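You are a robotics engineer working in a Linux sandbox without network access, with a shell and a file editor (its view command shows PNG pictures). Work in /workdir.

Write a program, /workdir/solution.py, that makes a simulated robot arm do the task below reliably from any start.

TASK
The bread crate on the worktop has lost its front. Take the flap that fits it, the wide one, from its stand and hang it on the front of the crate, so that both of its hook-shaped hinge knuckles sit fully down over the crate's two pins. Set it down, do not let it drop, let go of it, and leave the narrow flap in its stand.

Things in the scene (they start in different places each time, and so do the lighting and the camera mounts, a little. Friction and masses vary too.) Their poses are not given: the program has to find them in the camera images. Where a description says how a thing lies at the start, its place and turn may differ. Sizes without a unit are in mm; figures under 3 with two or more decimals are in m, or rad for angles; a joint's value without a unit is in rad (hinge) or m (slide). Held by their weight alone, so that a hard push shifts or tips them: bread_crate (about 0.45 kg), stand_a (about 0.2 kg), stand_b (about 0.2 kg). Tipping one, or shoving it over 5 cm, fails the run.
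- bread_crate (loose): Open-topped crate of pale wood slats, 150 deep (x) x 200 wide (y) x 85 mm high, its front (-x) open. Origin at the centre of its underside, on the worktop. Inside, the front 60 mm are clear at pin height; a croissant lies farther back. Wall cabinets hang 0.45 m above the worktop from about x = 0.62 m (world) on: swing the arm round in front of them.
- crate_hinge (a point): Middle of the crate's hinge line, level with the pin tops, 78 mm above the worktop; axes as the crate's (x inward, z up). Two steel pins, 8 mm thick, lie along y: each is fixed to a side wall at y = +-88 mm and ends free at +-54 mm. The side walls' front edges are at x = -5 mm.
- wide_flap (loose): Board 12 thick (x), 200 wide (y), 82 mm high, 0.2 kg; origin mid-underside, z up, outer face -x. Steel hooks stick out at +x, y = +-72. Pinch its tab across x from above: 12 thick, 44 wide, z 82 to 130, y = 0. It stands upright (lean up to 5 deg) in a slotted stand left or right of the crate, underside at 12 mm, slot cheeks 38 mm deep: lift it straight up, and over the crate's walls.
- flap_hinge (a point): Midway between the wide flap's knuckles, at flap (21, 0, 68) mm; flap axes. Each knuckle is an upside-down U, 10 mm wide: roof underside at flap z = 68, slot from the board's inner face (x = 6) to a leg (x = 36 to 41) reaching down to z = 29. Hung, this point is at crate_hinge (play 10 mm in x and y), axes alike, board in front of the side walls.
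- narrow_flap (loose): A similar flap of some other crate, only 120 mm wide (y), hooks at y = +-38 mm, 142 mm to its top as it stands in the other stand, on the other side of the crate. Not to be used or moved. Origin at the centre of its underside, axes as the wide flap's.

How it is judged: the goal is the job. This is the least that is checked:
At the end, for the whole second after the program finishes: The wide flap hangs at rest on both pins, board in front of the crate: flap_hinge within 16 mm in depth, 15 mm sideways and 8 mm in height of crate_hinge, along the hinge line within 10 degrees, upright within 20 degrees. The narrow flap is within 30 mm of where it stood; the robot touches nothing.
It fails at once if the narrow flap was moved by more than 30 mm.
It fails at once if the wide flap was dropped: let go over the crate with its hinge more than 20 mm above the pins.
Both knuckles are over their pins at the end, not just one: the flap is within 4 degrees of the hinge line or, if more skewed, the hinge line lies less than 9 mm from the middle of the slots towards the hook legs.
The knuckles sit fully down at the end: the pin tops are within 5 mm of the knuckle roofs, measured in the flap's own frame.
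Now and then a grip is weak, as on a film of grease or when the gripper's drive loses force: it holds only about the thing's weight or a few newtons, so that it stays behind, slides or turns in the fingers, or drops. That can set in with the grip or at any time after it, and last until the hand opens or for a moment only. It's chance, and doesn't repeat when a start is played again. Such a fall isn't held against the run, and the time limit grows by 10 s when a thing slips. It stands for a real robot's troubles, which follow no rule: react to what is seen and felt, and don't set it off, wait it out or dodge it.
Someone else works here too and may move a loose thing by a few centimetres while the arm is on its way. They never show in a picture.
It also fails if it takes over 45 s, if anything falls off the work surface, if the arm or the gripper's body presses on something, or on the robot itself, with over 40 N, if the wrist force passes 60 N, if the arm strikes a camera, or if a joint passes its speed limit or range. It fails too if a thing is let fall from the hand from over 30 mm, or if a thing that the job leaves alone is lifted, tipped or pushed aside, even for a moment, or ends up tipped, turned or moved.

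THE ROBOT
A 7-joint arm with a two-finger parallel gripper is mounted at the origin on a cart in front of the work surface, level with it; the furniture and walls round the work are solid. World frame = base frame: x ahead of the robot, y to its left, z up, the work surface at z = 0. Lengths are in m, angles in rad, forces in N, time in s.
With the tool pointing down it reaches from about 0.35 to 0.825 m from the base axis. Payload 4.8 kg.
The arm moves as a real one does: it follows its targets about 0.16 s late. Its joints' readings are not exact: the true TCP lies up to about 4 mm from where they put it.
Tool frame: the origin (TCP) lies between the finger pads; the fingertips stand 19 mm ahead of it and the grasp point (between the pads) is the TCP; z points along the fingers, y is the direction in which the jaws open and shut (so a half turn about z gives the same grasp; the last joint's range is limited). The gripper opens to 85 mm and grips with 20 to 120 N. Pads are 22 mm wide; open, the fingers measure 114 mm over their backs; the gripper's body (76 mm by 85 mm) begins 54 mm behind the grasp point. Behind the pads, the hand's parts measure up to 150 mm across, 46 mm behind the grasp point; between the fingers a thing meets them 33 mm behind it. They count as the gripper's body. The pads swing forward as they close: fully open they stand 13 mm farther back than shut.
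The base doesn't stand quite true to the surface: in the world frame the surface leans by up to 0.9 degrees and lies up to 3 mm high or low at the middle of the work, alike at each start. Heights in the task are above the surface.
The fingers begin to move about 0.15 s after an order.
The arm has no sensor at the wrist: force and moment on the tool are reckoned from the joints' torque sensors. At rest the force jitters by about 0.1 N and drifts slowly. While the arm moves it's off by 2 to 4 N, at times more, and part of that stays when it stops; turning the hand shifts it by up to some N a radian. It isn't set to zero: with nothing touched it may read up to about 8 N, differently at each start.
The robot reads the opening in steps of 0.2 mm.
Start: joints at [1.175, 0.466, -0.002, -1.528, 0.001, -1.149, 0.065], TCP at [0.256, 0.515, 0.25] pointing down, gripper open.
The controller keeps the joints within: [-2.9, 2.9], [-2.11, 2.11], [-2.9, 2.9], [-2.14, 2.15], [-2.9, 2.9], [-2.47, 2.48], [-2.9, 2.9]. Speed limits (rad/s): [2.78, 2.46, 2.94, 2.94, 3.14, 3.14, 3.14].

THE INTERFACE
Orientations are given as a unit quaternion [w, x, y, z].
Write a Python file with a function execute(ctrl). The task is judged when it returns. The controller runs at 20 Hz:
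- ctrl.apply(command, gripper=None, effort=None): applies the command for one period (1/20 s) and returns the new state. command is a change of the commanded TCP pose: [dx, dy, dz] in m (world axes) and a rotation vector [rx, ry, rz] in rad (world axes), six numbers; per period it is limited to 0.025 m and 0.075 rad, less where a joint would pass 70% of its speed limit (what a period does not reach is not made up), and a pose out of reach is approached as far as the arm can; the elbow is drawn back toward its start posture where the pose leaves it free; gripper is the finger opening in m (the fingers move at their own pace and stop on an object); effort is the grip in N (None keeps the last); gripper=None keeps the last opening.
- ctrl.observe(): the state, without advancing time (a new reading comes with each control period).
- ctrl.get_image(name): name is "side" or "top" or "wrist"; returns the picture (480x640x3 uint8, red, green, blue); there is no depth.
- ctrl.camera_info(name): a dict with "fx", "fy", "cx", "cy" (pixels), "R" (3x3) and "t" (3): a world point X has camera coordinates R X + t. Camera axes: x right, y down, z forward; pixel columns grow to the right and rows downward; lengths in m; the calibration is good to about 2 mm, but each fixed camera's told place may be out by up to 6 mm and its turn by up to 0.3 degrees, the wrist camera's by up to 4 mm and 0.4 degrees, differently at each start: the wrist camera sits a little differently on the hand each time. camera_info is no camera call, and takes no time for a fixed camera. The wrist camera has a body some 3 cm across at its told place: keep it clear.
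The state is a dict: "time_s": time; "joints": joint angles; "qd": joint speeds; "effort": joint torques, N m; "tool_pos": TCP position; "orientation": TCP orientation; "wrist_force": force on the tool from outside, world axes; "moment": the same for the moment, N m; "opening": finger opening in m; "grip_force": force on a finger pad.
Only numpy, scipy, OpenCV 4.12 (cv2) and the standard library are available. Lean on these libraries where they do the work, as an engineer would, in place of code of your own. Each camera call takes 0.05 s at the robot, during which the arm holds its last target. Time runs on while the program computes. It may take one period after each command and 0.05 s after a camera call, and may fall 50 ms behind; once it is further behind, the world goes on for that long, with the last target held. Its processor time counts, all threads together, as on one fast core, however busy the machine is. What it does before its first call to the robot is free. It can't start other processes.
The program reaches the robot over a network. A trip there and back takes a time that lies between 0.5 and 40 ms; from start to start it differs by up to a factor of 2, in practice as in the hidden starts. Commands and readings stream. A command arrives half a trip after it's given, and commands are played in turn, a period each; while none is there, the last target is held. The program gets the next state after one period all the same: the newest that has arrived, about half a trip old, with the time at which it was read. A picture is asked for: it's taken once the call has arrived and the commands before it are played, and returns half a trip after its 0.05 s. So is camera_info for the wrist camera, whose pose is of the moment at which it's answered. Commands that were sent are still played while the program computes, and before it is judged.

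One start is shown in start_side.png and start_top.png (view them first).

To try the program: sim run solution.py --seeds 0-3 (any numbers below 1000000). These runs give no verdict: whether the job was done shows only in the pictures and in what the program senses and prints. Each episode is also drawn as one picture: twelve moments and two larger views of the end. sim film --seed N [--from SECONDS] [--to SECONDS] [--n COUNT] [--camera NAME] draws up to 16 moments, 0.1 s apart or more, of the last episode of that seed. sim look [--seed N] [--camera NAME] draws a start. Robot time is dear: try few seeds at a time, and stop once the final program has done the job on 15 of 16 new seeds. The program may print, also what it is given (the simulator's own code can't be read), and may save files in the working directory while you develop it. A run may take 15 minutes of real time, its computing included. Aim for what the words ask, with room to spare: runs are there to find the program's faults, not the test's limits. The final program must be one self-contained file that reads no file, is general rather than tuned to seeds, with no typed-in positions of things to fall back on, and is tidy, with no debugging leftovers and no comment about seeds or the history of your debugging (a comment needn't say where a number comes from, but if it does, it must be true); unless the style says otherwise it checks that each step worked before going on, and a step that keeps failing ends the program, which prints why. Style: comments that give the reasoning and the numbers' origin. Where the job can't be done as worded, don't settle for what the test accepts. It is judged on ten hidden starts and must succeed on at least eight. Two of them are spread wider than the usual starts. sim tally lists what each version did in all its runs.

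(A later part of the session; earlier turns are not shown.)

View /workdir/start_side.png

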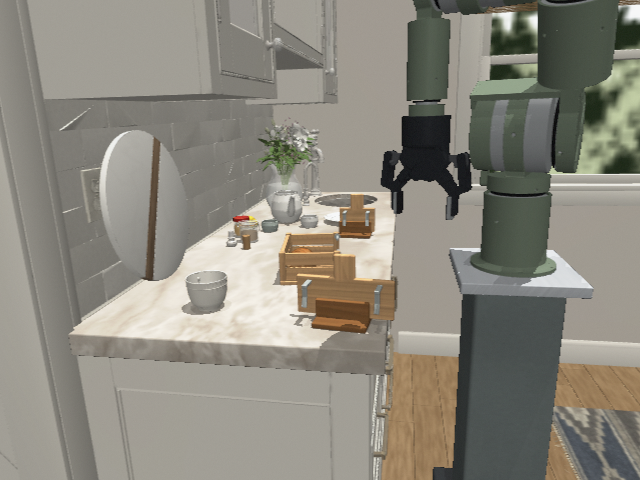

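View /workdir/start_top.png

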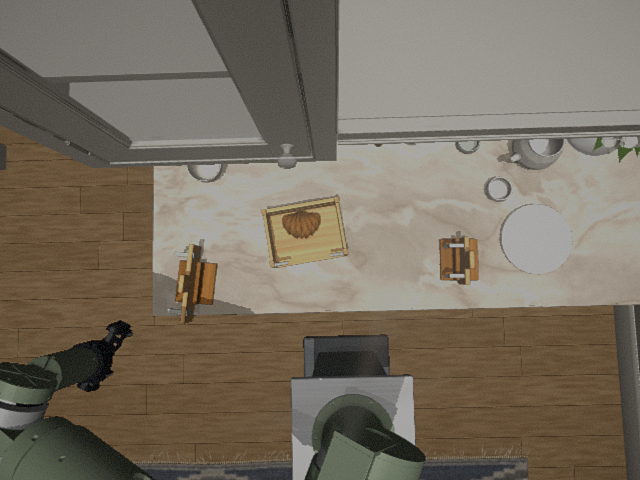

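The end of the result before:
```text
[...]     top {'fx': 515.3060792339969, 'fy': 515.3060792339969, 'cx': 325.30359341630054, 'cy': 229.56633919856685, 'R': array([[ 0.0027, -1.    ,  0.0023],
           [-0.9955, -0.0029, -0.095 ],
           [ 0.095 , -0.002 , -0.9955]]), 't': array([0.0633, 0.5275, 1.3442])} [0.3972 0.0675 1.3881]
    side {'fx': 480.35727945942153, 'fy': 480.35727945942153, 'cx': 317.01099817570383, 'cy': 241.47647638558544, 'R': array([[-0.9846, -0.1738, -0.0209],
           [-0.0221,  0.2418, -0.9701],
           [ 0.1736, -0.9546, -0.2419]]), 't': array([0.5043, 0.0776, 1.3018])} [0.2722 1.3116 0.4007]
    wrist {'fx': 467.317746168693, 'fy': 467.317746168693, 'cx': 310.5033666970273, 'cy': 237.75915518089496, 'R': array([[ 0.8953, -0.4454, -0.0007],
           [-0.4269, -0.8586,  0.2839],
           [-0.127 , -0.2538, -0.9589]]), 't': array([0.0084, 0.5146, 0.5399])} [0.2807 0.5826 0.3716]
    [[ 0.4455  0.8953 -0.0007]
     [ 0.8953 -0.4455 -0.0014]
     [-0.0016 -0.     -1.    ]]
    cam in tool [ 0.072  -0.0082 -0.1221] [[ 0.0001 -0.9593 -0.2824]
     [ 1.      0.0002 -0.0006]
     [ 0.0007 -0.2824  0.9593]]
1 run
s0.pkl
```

```bash
cd /workdir; cat > u.py <<'E'
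import numpy as np,pickle,cv2
def back(ci,u,v,z):
    R=np.array(ci['R']);o=-R.T@ci['t'];d=R.T@np.array([(u-ci['cx'])/ci['fx'],(v-ci['cy'])/ci['fy'],1]);return o+d*(z-o[2])/d[2]
E
python3 -c "
from u import *
D=pickle.load(open('d/s0.pkl','rb'));im,ci=D['top']
cv2.imwrite('m.png',cv2.resize(im[150:330,180:540,::-1],None,fx=5,fy=5,interpolation=cv2.INTER_CUBIC))
for p in [(498,277,.14),(334,235,.085),(412,251,.085),(218,262,.14)]: print(back(ci,*p))"
```

View /workdir/m.png

```text
[ 0.40250516 -0.35209997  0.14      ]
[0.50777529 0.04281689 0.085     ]
[ 0.46769684 -0.15466316  0.085     ]
[0.43680896 0.32421367 0.14      ]
```

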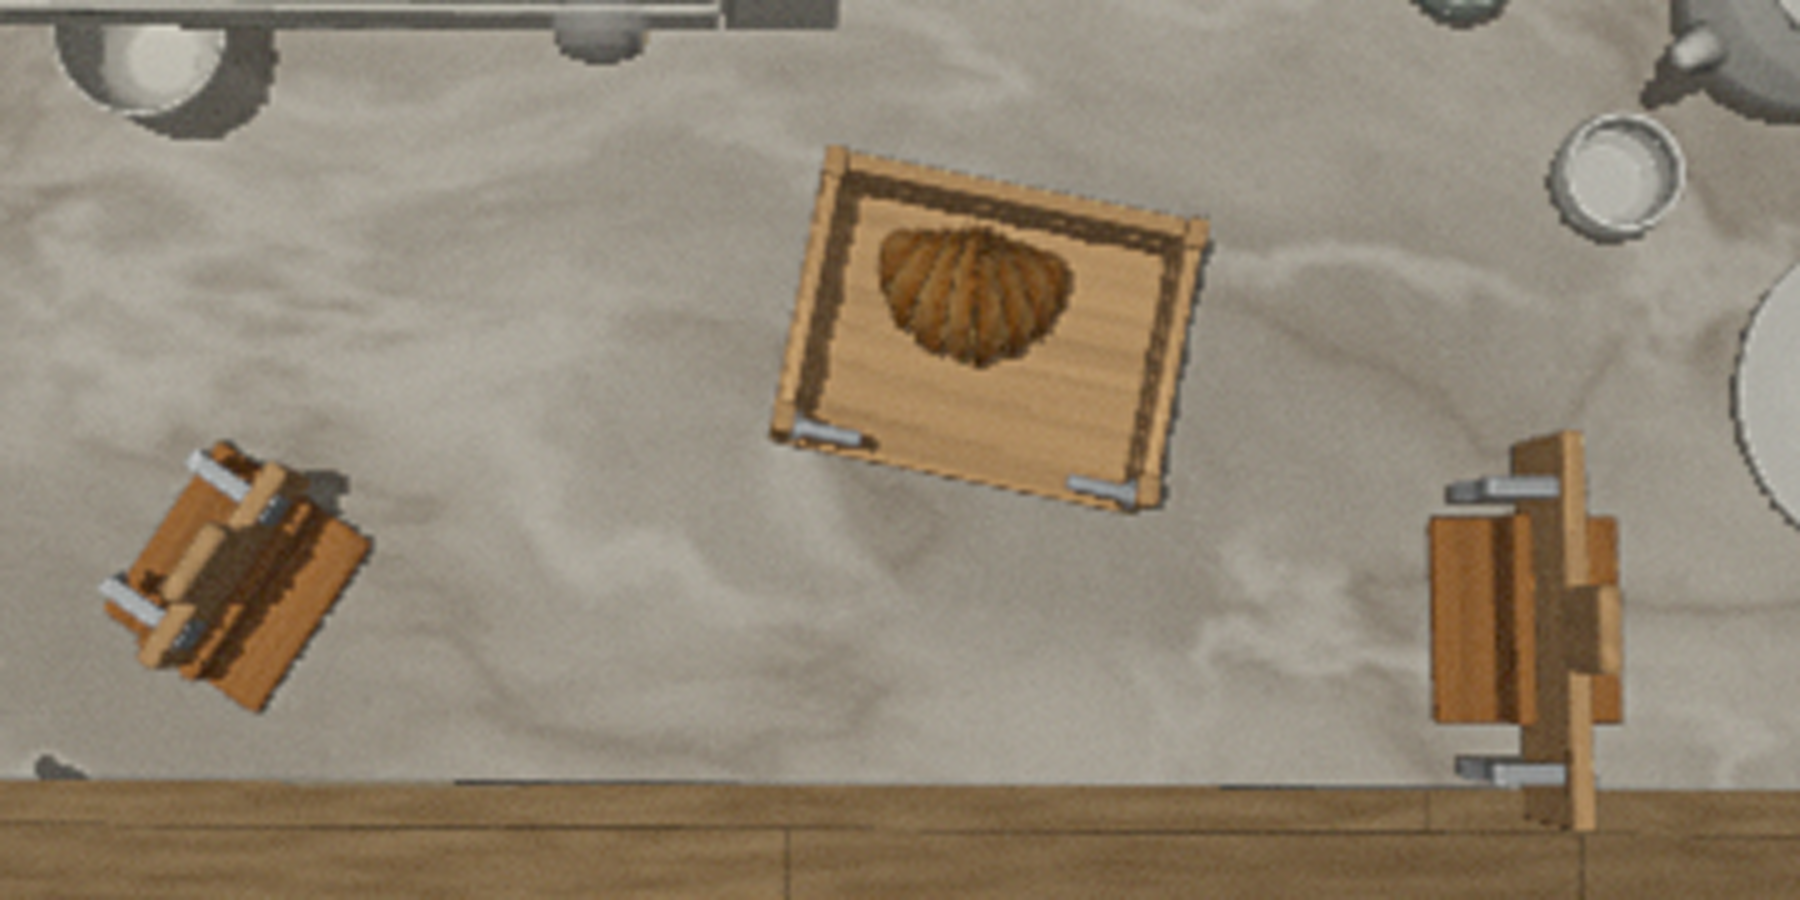

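```bash
cd /workdir; cat > p1.py <<'E'
import numpy as np, pickle, cv2, os
from scipy.spatial.transform import Rotation as Ro
def back(ci,u,v,z):
    R=np.array(ci['R']);o=-R.T@ci['t'];d=R.T@np.array([(u-ci['cx'])/ci['fx'],(v-ci['cy'])/ci['fy'],1]);return o+d*(z-o[2])/d[2]
def down(y): return Ro.from_euler('z',y)*Ro.from_euler('x',np.pi)
def execute(ctrl):
    np.set_printoptions(precision=4,suppress=True)
    s=ctrl.observe(); P=[s['tool_pos'].copy(),Ro.from_quat(s['orientation'],scalar_first=True)]
    L=[];T=[]
    def ap(c,**k):
        s=ctrl.apply(c,**k);T.append(s);return s
    def go(p,yaw,v=.35,w=1.0,st=8,**k):
        p=np.array(p);d=p-P[0];r=(down(yaw)*P[1].inv()).as_rotvec()
        n=int(max(np.linalg.norm(d)/v,np.linalg.norm(r)/w)*1.5*20)+2
        u=np.linspace(0,1,n+1);u=np.diff(3*u*u-2*u**3)
        for a in u: ap(np.r_[d*a,r*a],**k)
        P[0]=p;P[1]=down(yaw)
        for _ in range(st): s=ap(np.zeros(6),**k)
        print(round(s['time_s'],2),'err',s['tool_pos']-p,'F',s['wrist_force'],s['moment'],s['opening'],s['grip_force'],s['joints'])
    def snap(n,all=False):
        D={'name':n,'s':ctrl.observe()}
        for c in (('wrist','top','side') if all else ('wrist',)): D[c]=(ctrl.get_image(c),ctrl.camera_info(c))
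        L.append(D)
    snap('start',1);ci=L[0]['top'][1]
    tab=back(ci,501.3,275.5,.142);h=back(ci,373,242.3,.078);print(tab,h)
    cy=np.radians(-11.4);fy=np.radians(92)
    go([.42,.25,.27],np.radians(-10));snap('narrow')
    go([h[0]-.02,h[1],.27],cy-np.pi/2);snap('crate',1)
    go([h[0]-.04,h[1],.27],cy);snap('crate2')
    go([tab[0],tab[1]+.06,.27],fy-np.pi/2);snap('flapside')
    go([tab[0],tab[1],.27],fy-np.pi/2);snap('flap',1)
    go([tab[0],tab[1],.19],fy-np.pi/2);snap('flap19')
    go([tab[0],tab[1],.122],fy-np.pi/2,v=.15);snap('open')
    go(P[0],fy-np.pi/2,st=20,gripper=0,effort=60);snap('shut',1)
    go([tab[0],tab[1],.24],fy-np.pi/2,v=.15);snap('lift',1)
    q=h-.021*np.array([np.cos(cy),np.sin(cy),0])
    go([q[0],q[1],.24],cy-np.pi/2);snap('over',1)
    go([q[0],q[1],.18],cy-np.pi/2);snap('over18',1)
    go([q[0],q[1],.15],cy-np.pi/2,v=.06);snap('over15')
    go([q[0],q[1],.121],cy-np.pi/2,v=.04);snap('down',1)
    go(P[0],cy-np.pi/2,st=15,gripper=.05);snap('rel')
    go([q[0],q[1],.24],cy-np.pi/2,v=.2,gripper=.05);snap('end',1)
    pickle.dump((L,T),open('d/e0.pkl','wb'))
E
sim run p1.py --seeds 0
python3 -c "
from u import *
L,T=pickle.load(open('d/e0.pkl','rb'))
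I=[]
for D in L[1:]:
    im=D['wrist'][0][:,:,::-1].copy();cv2.putText(im,D['name'],(5,25),0,.8,(0,0,255),2);I.append(im)
I+=[I[0]*0]*3
cv2.imwrite('m.png',np.vstack([np.hstack(I[0:3]),np.hstack(I[3:6]),np.hstack(I[6:9])]))
cv2.imwrite('m2.png',np.vstack([np.hstack(I[9:12]),np.hstack(I[12:15])]))"
```

View /workdir/m.png

View /workdir/m2.png

```text
seed 0: ran (27.39 s)
  peaks (forces smoothed over 0.04 s; joint_speed as a share of its limit): {'wrist_N': 10.05, 'joint_speed': 0.4}
  printed:
    [ 0.4061 -0.3595  0.142 ] [ 0.49   -0.0567  0.078 ]
    2.57 err [-0.0005  0.0016 -0.0011] F [ 6.3395 -3.8788 -3.8164] [-0.8198 -1.0012 -0.3473] 0.085408 0.0 [ 0.8424  0.3688 -0.2936 -1.6635  0.1173 -1.1281  0.6925]
    5.48 err [0.0027 0.0014 0.0003] F [ -0.208  -11.9606  -3.1458] [-1.9618  0.1618 -0.5103] 0.085408 0.0 [ 0.2907  0.3883 -0.4258 -1.6637  0.1725 -1.1272  1.5875]
    8.51 err [0.0003 0.0003 0.0012] F [ 7.3644 -3.6794 -2.1926] [-0.7494 -1.205  -0.3947] 0.085408 0.0 [ 0.0366  0.2296 -0.0927 -1.8139  0.0237 -1.0967  0.1343]
    10.12 err [ 0.0001  0.0017 -0.0012] F [ 5.8899 -2.7779 -1.846 ] [-0.5733 -0.9881 -0.2984] 0.085408 0.0 [-0.4454  0.3496 -0.145  -1.6662  0.0537 -1.1313 -0.6429]
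    10.94 err [ 0.0017  0.0015 -0.001 ] F [ 5.5827 -2.1484 -2.6753] [-0.4814 -0.9232 -0.2774] 0.085408 0.0 [-0.5716  0.4173 -0.1131 -1.5633  0.0537 -1.165  -0.7313]
    11.92 err [ 0.0006 -0.0007  0.0011] F [ 7.8739 -2.7275 -3.4268] [-0.6059 -1.2952 -0.3805] 0.085408 0.0 [-0.5856  0.494  -0.0961 -1.6637  0.0534 -0.9858 -0.7362]
    13.13 err [ 0.0003  0.0009 -0.0008] F [ 7.1459 -2.6068 -2.3994] [-0.5609 -1.2071 -0.3577] 0.085408 0.0 [-0.6013  0.5817 -0.0748 -1.7288  0.0583 -0.8343 -0.7375]
    14.3 err [0.0004 0.0003 0.0007] F [ 6.6137 -1.3509  3.1814] [-0.2083 -1.0481 -0.3207] 0.011304 58.741541504859924 [-0.6076  0.5759 -0.0659 -1.7327  0.0499 -0.833  -0.7316]
    16.12 err [0.0002 0.0004 0.0003] F [ 6.3946 -1.2387 -5.7422] [-0.3968 -1.0442 -0.3038] 0.011304 58.396350145339966 [-0.6138  0.4258 -0.0566 -1.6224  0.0273 -1.0935 -0.7126]
    19.5 err [0.0027 0.002  0.0029] F [  0.8141 -11.26    -5.2184] [-1.8404  0.0335 -0.4924] 0.011304 58.33561062812805 [ 0.1598  0.3437 -0.2333 -1.7607  0.0882 -1.0431  1.6604]
    20.43 err [ 0.0002  0.0003 -0.0009] F [  0.912  -12.6481  -5.5515] [-2.057  -0.0017 -0.5074] 0.011304 58.33466291427612 [ 0.1252  0.418  -0.198  -1.8409  0.0998 -0.896   1.6512]
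    21.85 err [-0.0001  0.0008 -0.0002] F [ 0.9071 -9.8291 -4.8251] [-1.5969 -0.0175 -0.392 ] 0.011304 58.34190309047699 [ 0.0989  0.4513 -0.1653 -1.8782  0.0974 -0.8216  1.6531]
    23.47 err [0.0004 0.0001 0.0008] F [ -0.1052 -12.7481   1.2738] [-1.8192 -0.048  -0.5086] 0.011304 59.138333201408386 [ 0.0806  0.491  -0.1431 -1.9057  0.0959 -0.7514  1.653 ]
    24.49 err [-0.0003  0.001  -0.0002] F [  0.0297 -12.4494  -2.5441] [-2.0443  0.1178 -0.4878] 0.049926 0.21375553216785192 [ 0.077   0.491  -0.1383 -1.9076  0.096  -0.7512  1.6563]
    25.91 err [-0.0003  0.0002  0.0013] F [  0.2355 -11.583   -1.9142] [-1.9232  0.0356 -0.4892] 0.049926 0.0 [ 0.086   0.3141 -0.1444 -1.7929  0.0506 -1.0369  1.6933]
seed 0 drawn, picture: /workdir/pics/film_2_0.png
1 run
```

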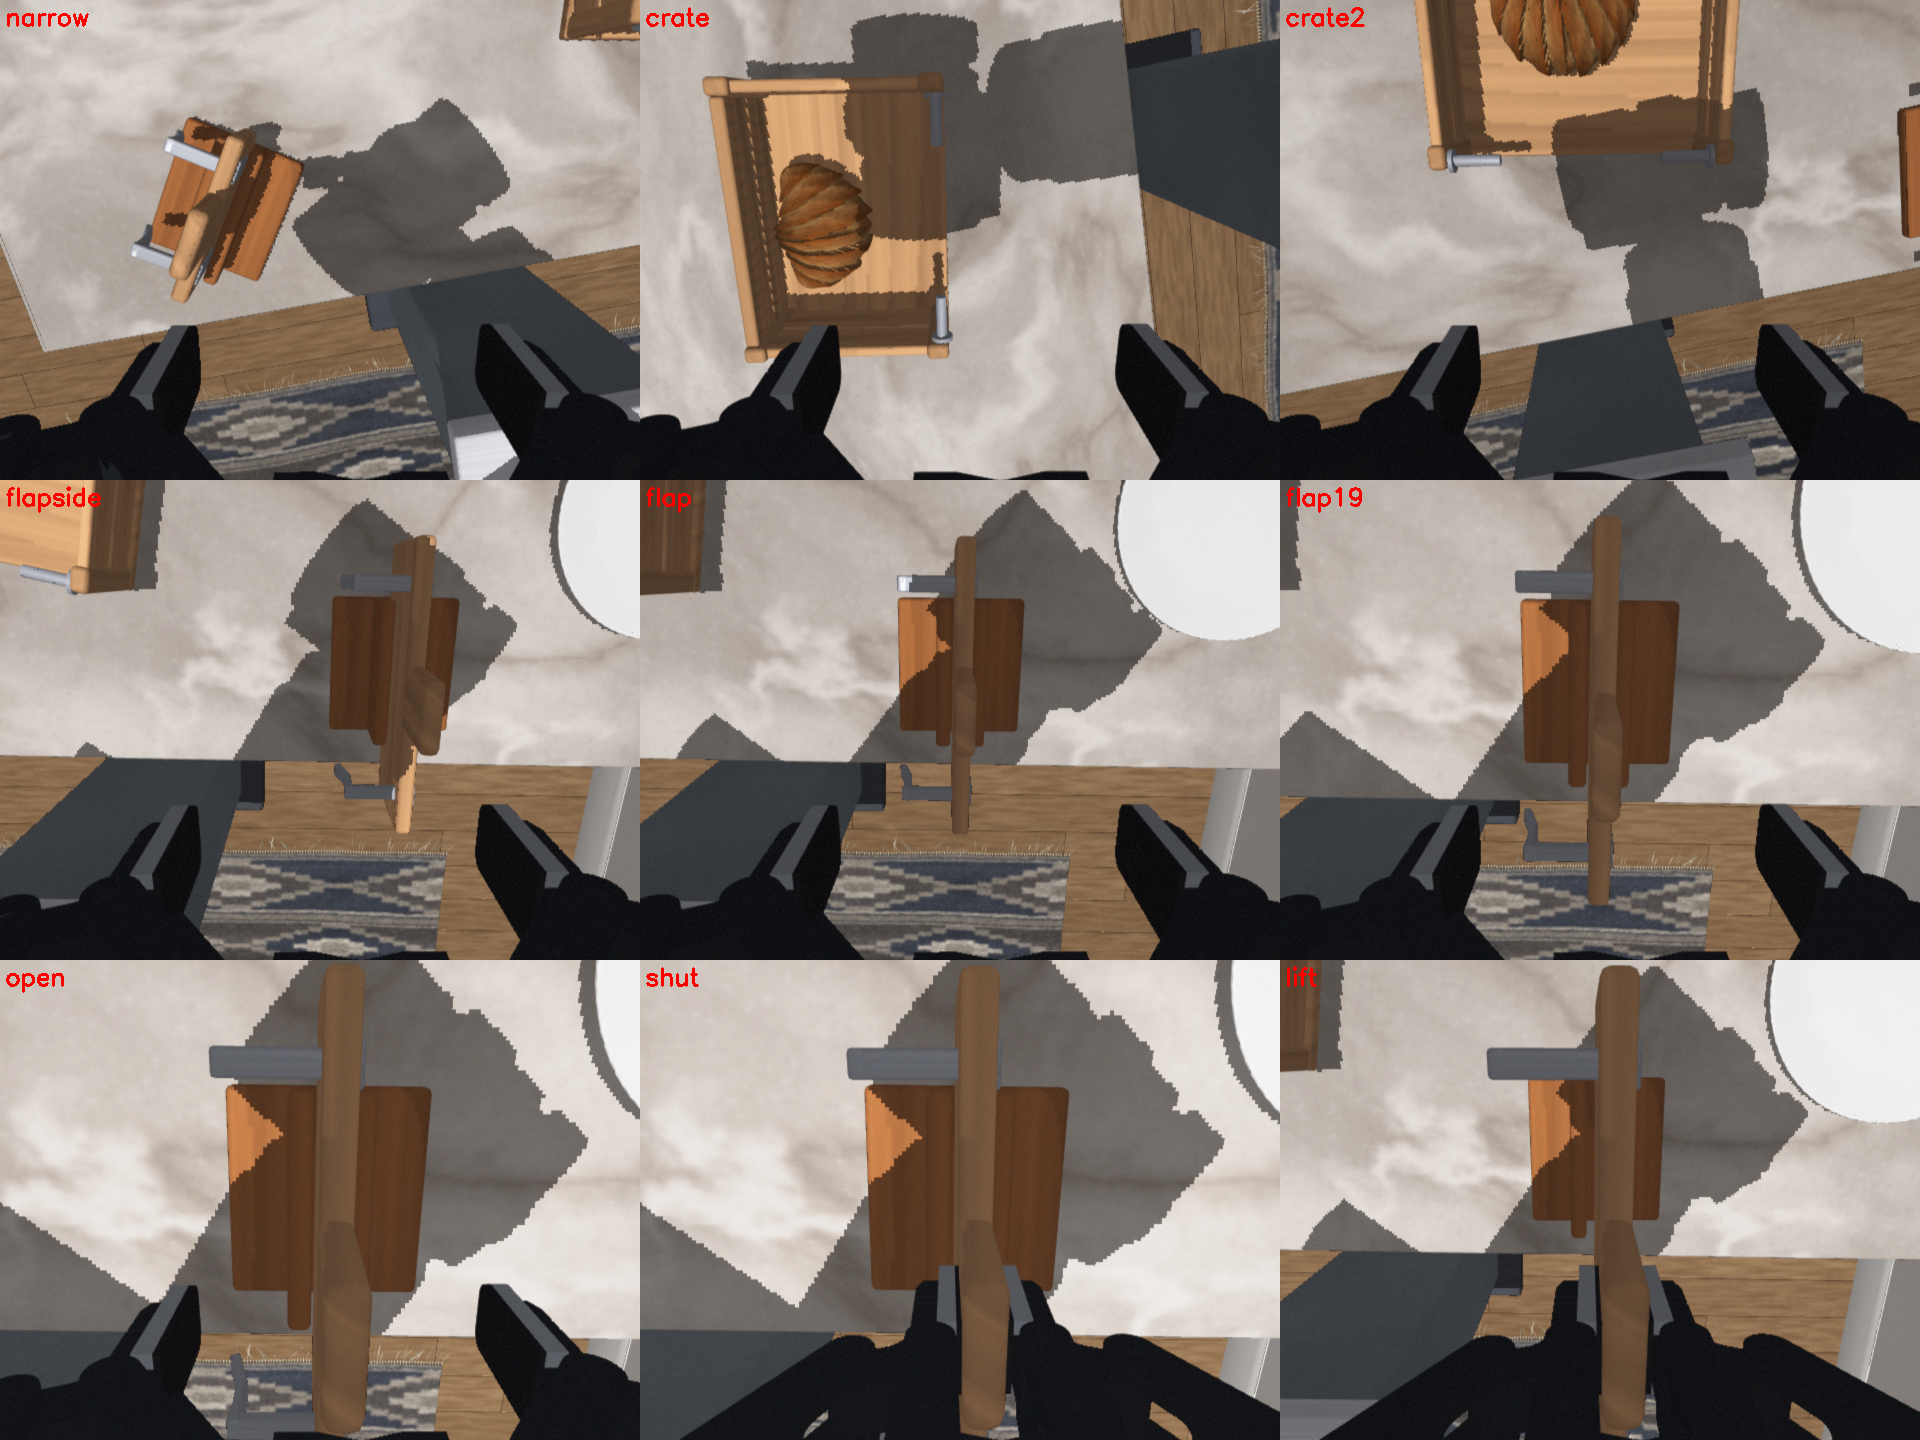

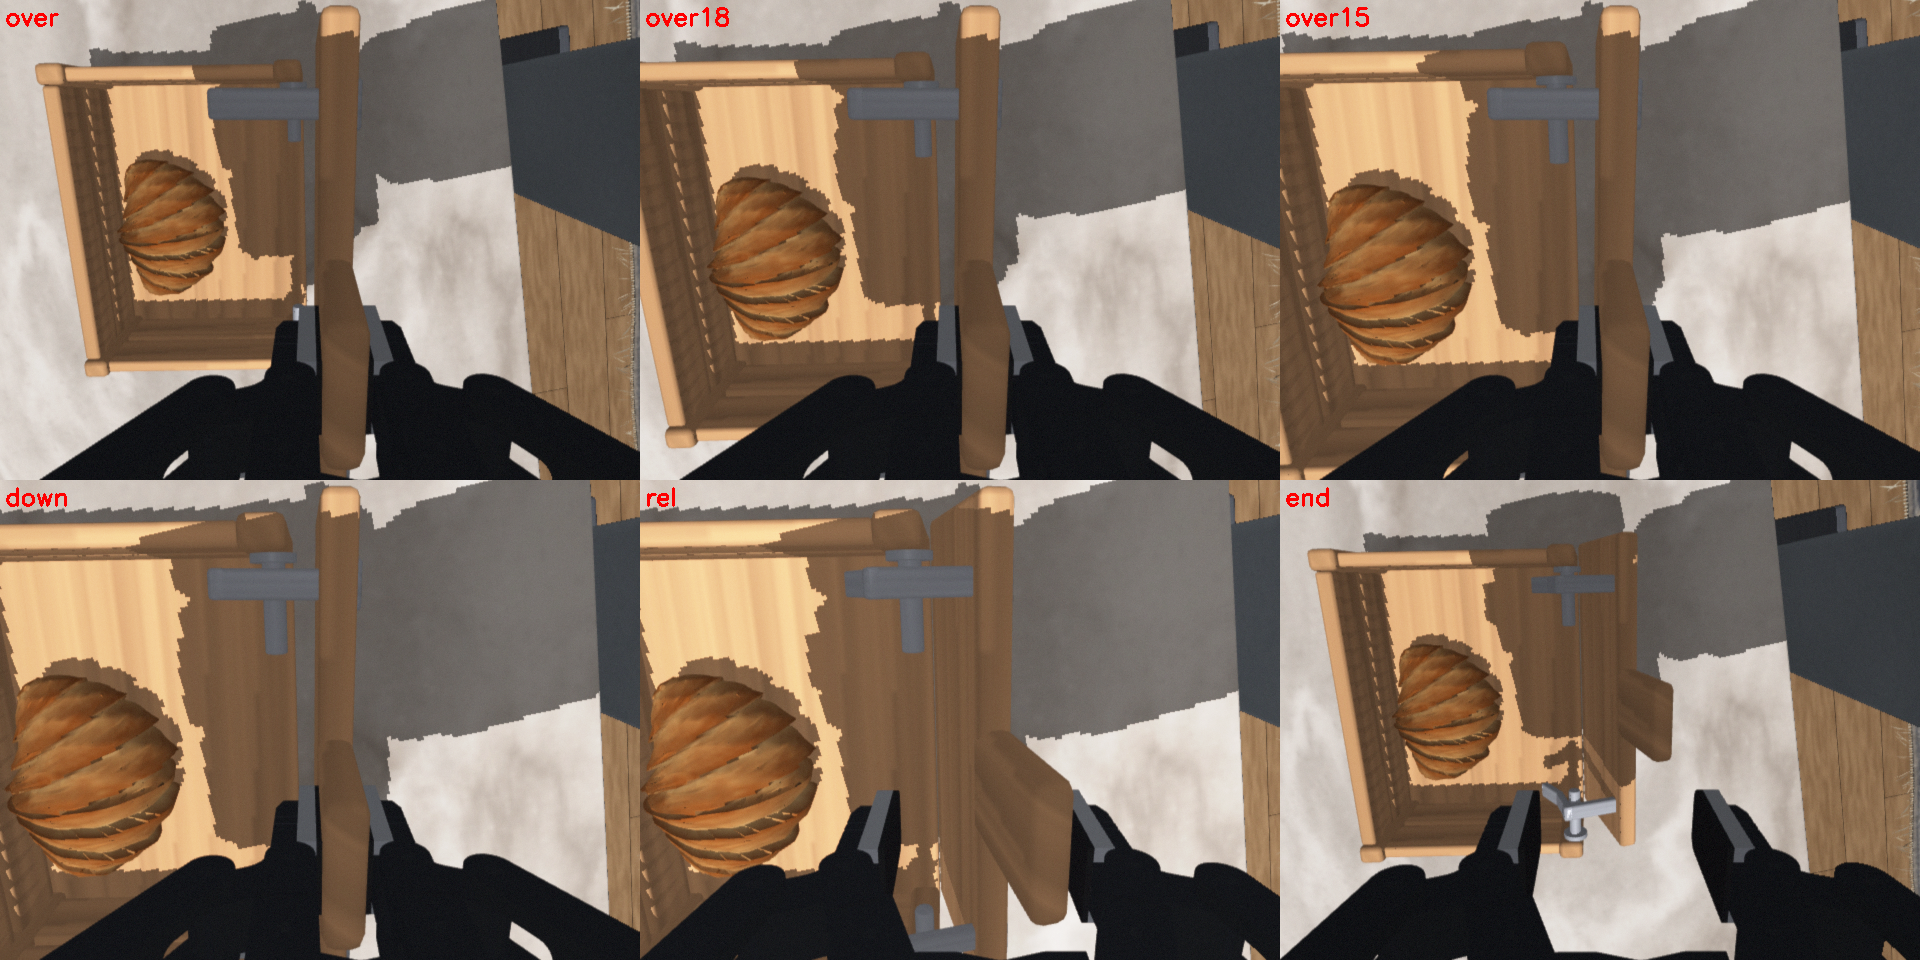

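```bash
cd /workdir; python3 -c "
from u import *
L,T=pickle.load(open('d/e0.pkl','rb'))
N={D['name']:D for D in L}
def F(im):
    im=im.astype('f4');return np.log((im[...,0]+8)/(im[...,2]+8))
def V(f): return cv2.applyColorMap(np.clip((f+.3)/1.7*255,0,255).astype('u1'),cv2.COLORMAP_TURBO)
I=[V(F(N[n]['wrist'][0])) for n in ('flapside','crate','over18')]
for k in (1,5,6):
    I.append(cv2.resize(V(F(cv2.imread(f'pics/look_{k}.png')[:,:,::-1]))[90:360,170:530],(640,480)))
for k in (2,3,4):
    I.append(cv2.resize(V(F(cv2.imread(f'pics/look_{k}.png')[:,:,::-1]))[90:360,170:530],(640,480)))
cv2.imwrite('m.png',np.vstack([np.hstack(I[0:3]),np.hstack(I[3:6]),np.hstack(I[6:9])]))
a=cv2.resize(N['flapside']['wrist'][0][30:370,280:500,::-1],None,fx=3,fy=3,interpolation=cv2.INTER_CUBIC)
b=cv2.resize(N['crate']['wrist'][0][50:390,40:340,::-1],None,fx=3,fy=3,interpolation=cv2.INTER_CUBIC)
cv2.imwrite('m2.png',np.hstack([a,b]))
for s in T[0:1]: pass
t=np.array([[s['time_s'],s['tool_pos'][2],s['wrist_force'][2],s['opening'],s['grip_force']] for s in T])
np.set_printoptions(precision=4,suppress=True)
print(t[(t[:,0]>13.2)&(t[:,0]<15.6)]);print(t[(t[:,0]>21.8)&(t[:,0]<24.5)])
"
```

View /workdir/m.png

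View /workdir/m2.png

View /workdir/pics/film_2_0.png

```text
[[13.25    0.1222 -2.8842  0.0854  0.    ]
 [13.3     0.1224 -2.9311  0.0854  0.    ]
 [13.35    0.1226 -2.6721  0.0854  0.    ]
 [13.4     0.1226 -2.7854  0.0809  0.    ]
 [13.45    0.1227 -2.6852  0.0743  0.    ]
 [13.5     0.1226 -2.6854  0.0675  0.    ]
 [13.55    0.1226 -2.8471  0.0603  0.    ]
 [13.6     0.1226 -2.5889  0.0529  0.    ]
 [13.65    0.1226 -3.1557  0.0452  0.    ]
 [13.7     0.1226 -3.0195  0.0375  0.    ]
 [13.75    0.1226 -3.043   0.0295  0.    ]
 [13.8     0.1226 -2.9744  0.0215  0.    ]
 [13.85    0.1226 -2.8723  0.0135  0.    ]
 [13.9     0.1227  9.8349  0.0113 59.4761]
 [13.95    0.1227  1.7496  0.0113 58.4323]
 [14.      0.1227  1.0323  0.0113 58.3255]
 [14.05    0.1227 -0.5645  0.0113 58.1997]
 [14.1     0.1227 -1.3831  0.0113 58.2292]
 [14.15    0.1227  0.4178  0.0113 58.3235]
 [14.2     0.1227  1.3021  0.0113 58.5066]
 [14.25    0.1227  2.5781  0.0113 58.6604]
 [14.3     0.1227  3.1814  0.0113 58.7415]
 [14.525   0.1227  1.4783  0.0113 58.5608]
 [14.575   0.1227  0.1877  0.0113 58.5538]
 [14.625   0.1227 -4.7871  0.0113 58.2081]
 [14.675   0.1231 -5.1635  0.0113 58.2174]
 [14.725   0.1238 -5.3464  0.0113 58.2345]
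 [14.775   0.1253 -5.5951  0.0113 58.234 ]
 [14.825   0.1276 -5.3302  0.0113 58.2212]
 [14.875   0.1308 -5.7739  0.0113 58.2714]
 [14.925   0.1353 -6.7547  0.0113 58.2724]
 [14.975   0.1412 -6.2808  0.0113 58.2979]
 [15.025   0.1482 -5.6154  0.0113 58.298 ]
 [15.075   0.1558 -4.3515  0.0113 58.2978]
 [15.125   0.1635 -4.4591  0.0113 58.3946]
 [15.175   0.171  -4.7692  0.0113 58.3965]
 [15.225   0.1783 -4.4818  0.0113 58.3964]
 [15.275   0.1854 -5.2077  0.0113 58.3959]
 [15.325   0.1923 -5.0208  0.0113 58.3957]
 [15.375   0.1991 -6.0652  0.0113 58.3953]
 [15.425   0.2058 -5.7237  0.0113 58.3959]
 [15.475   0.2122 -5.3561  0.0113 58.3966]
 [15.525   0.2181 -5.8777  0.0113 58.3973]
 [15.575   0.2235 -5.43    0.0113 58.3978]]
[[21.85    0.1498 -4.8251  0.0113 58.3419]
 [21.9667  0.1496 -4.9153  0.0113 58.3433]
 [22.0167  0.1495 -4.8112  0.0113 58.3422]
 [22.0667  0.1494 -4.5284  0.0113 58.3427]
 [22.1167  0.1493 -4.7231  0.0113 58.3424]
 [22.1667  0.1491 -4.6762  0.0113 58.3427]
 [22.2167  0.1488 -4.8738  0.0113 58.3422]
 [22.2667  0.1485 -4.9812  0.0113 58.3424]
 [22.3167  0.148  -4.8026  0.0113 58.3427]
 [22.3667  0.1476 -4.4652  0.0113 58.3434]
 [22.4167  0.1468 -4.5399  0.0113 58.3436]
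 [22.4667  0.1456 -4.2881  0.0113 58.344 ]
 [22.5167  0.1439 -4.2818  0.0113 58.3439]
 [22.5667  0.1416 -4.4216  0.0113 58.3434]
 [22.6167  0.1391 -4.761   0.0113 58.343 ]
 [22.6667  0.1365 -5.2395  0.0113 58.3425]
 [22.7167  0.1339 -6.1008  0.0113 58.3417]
 [22.7667  0.1315 -4.9008  0.0113 58.3414]
 [22.8167  0.1295 -4.7103  0.0113 58.3412]
 [22.8667  0.1277 -4.6384  0.0113 58.3416]
 [22.9167  0.1263 -4.307   0.0113 58.3421]
 [22.9667  0.1251 -4.206   0.0113 58.343 ]
 [23.0167  0.1241 -3.7317  0.0113 58.3433]
 [23.0667  0.1233 -3.8412  0.0113 58.344 ]
 [23.1167  0.1227 -3.7886  0.0113 58.3439]
 [23.1667  0.1223 -3.7281  0.0113 58.3584]
 [23.2167  0.1221 -1.2121  0.0113 58.7283]
 [23.2667  0.122  -0.9112  0.0113 58.7999]
 [23.3167  0.1219 -0.5338  0.0113 58.8504]
 [23.3667  0.1219 -0.0416  0.0113 58.9552]
 [23.4167  0.1218  0.5162  0.0113 59.0447]
 [23.4667  0.1218  1.2738  0.0113 59.1383]
 [23.6917  0.1216  3.4593  0.0113 59.4368]
 [23.7417  0.1216  3.3976  0.0113 59.4371]
 [23.7917  0.1216  3.5688  0.0113 59.4675]
 [23.8417  0.1215 -3.0341  0.016   0.2227]
 [23.8917  0.1214 -3.1936  0.0234  0.2525]
 [23.9417  0.1213 -2.7616  0.0309  0.0969]
 [23.9917  0.1212 -3.0997  0.0383  0.0673]
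 [24.0417  0.1212 -3.1986  0.0458  0.0912]
 [24.0917  0.1211 -3.418   0.0498  0.1072]
 [24.1417  0.1211 -3.325   0.0499  0.093 ]
 [24.1917  0.1211 -3.1241  0.0499  0.1121]
 [24.2417  0.1211 -3.1106  0.0499  0.1335]
 [24.2917  0.121  -3.0693  0.0499  0.157 ]
 [24.3417  0.121  -2.8558  0.0499  0.1833]
 [24.3917  0.1209 -2.6466  0.0499  0.2125]
 [24.4417  0.1208 -2.3705  0.0499  0.2445]
 [24.4917  0.1208 -2.5441  0.0499  0.2138]]
```

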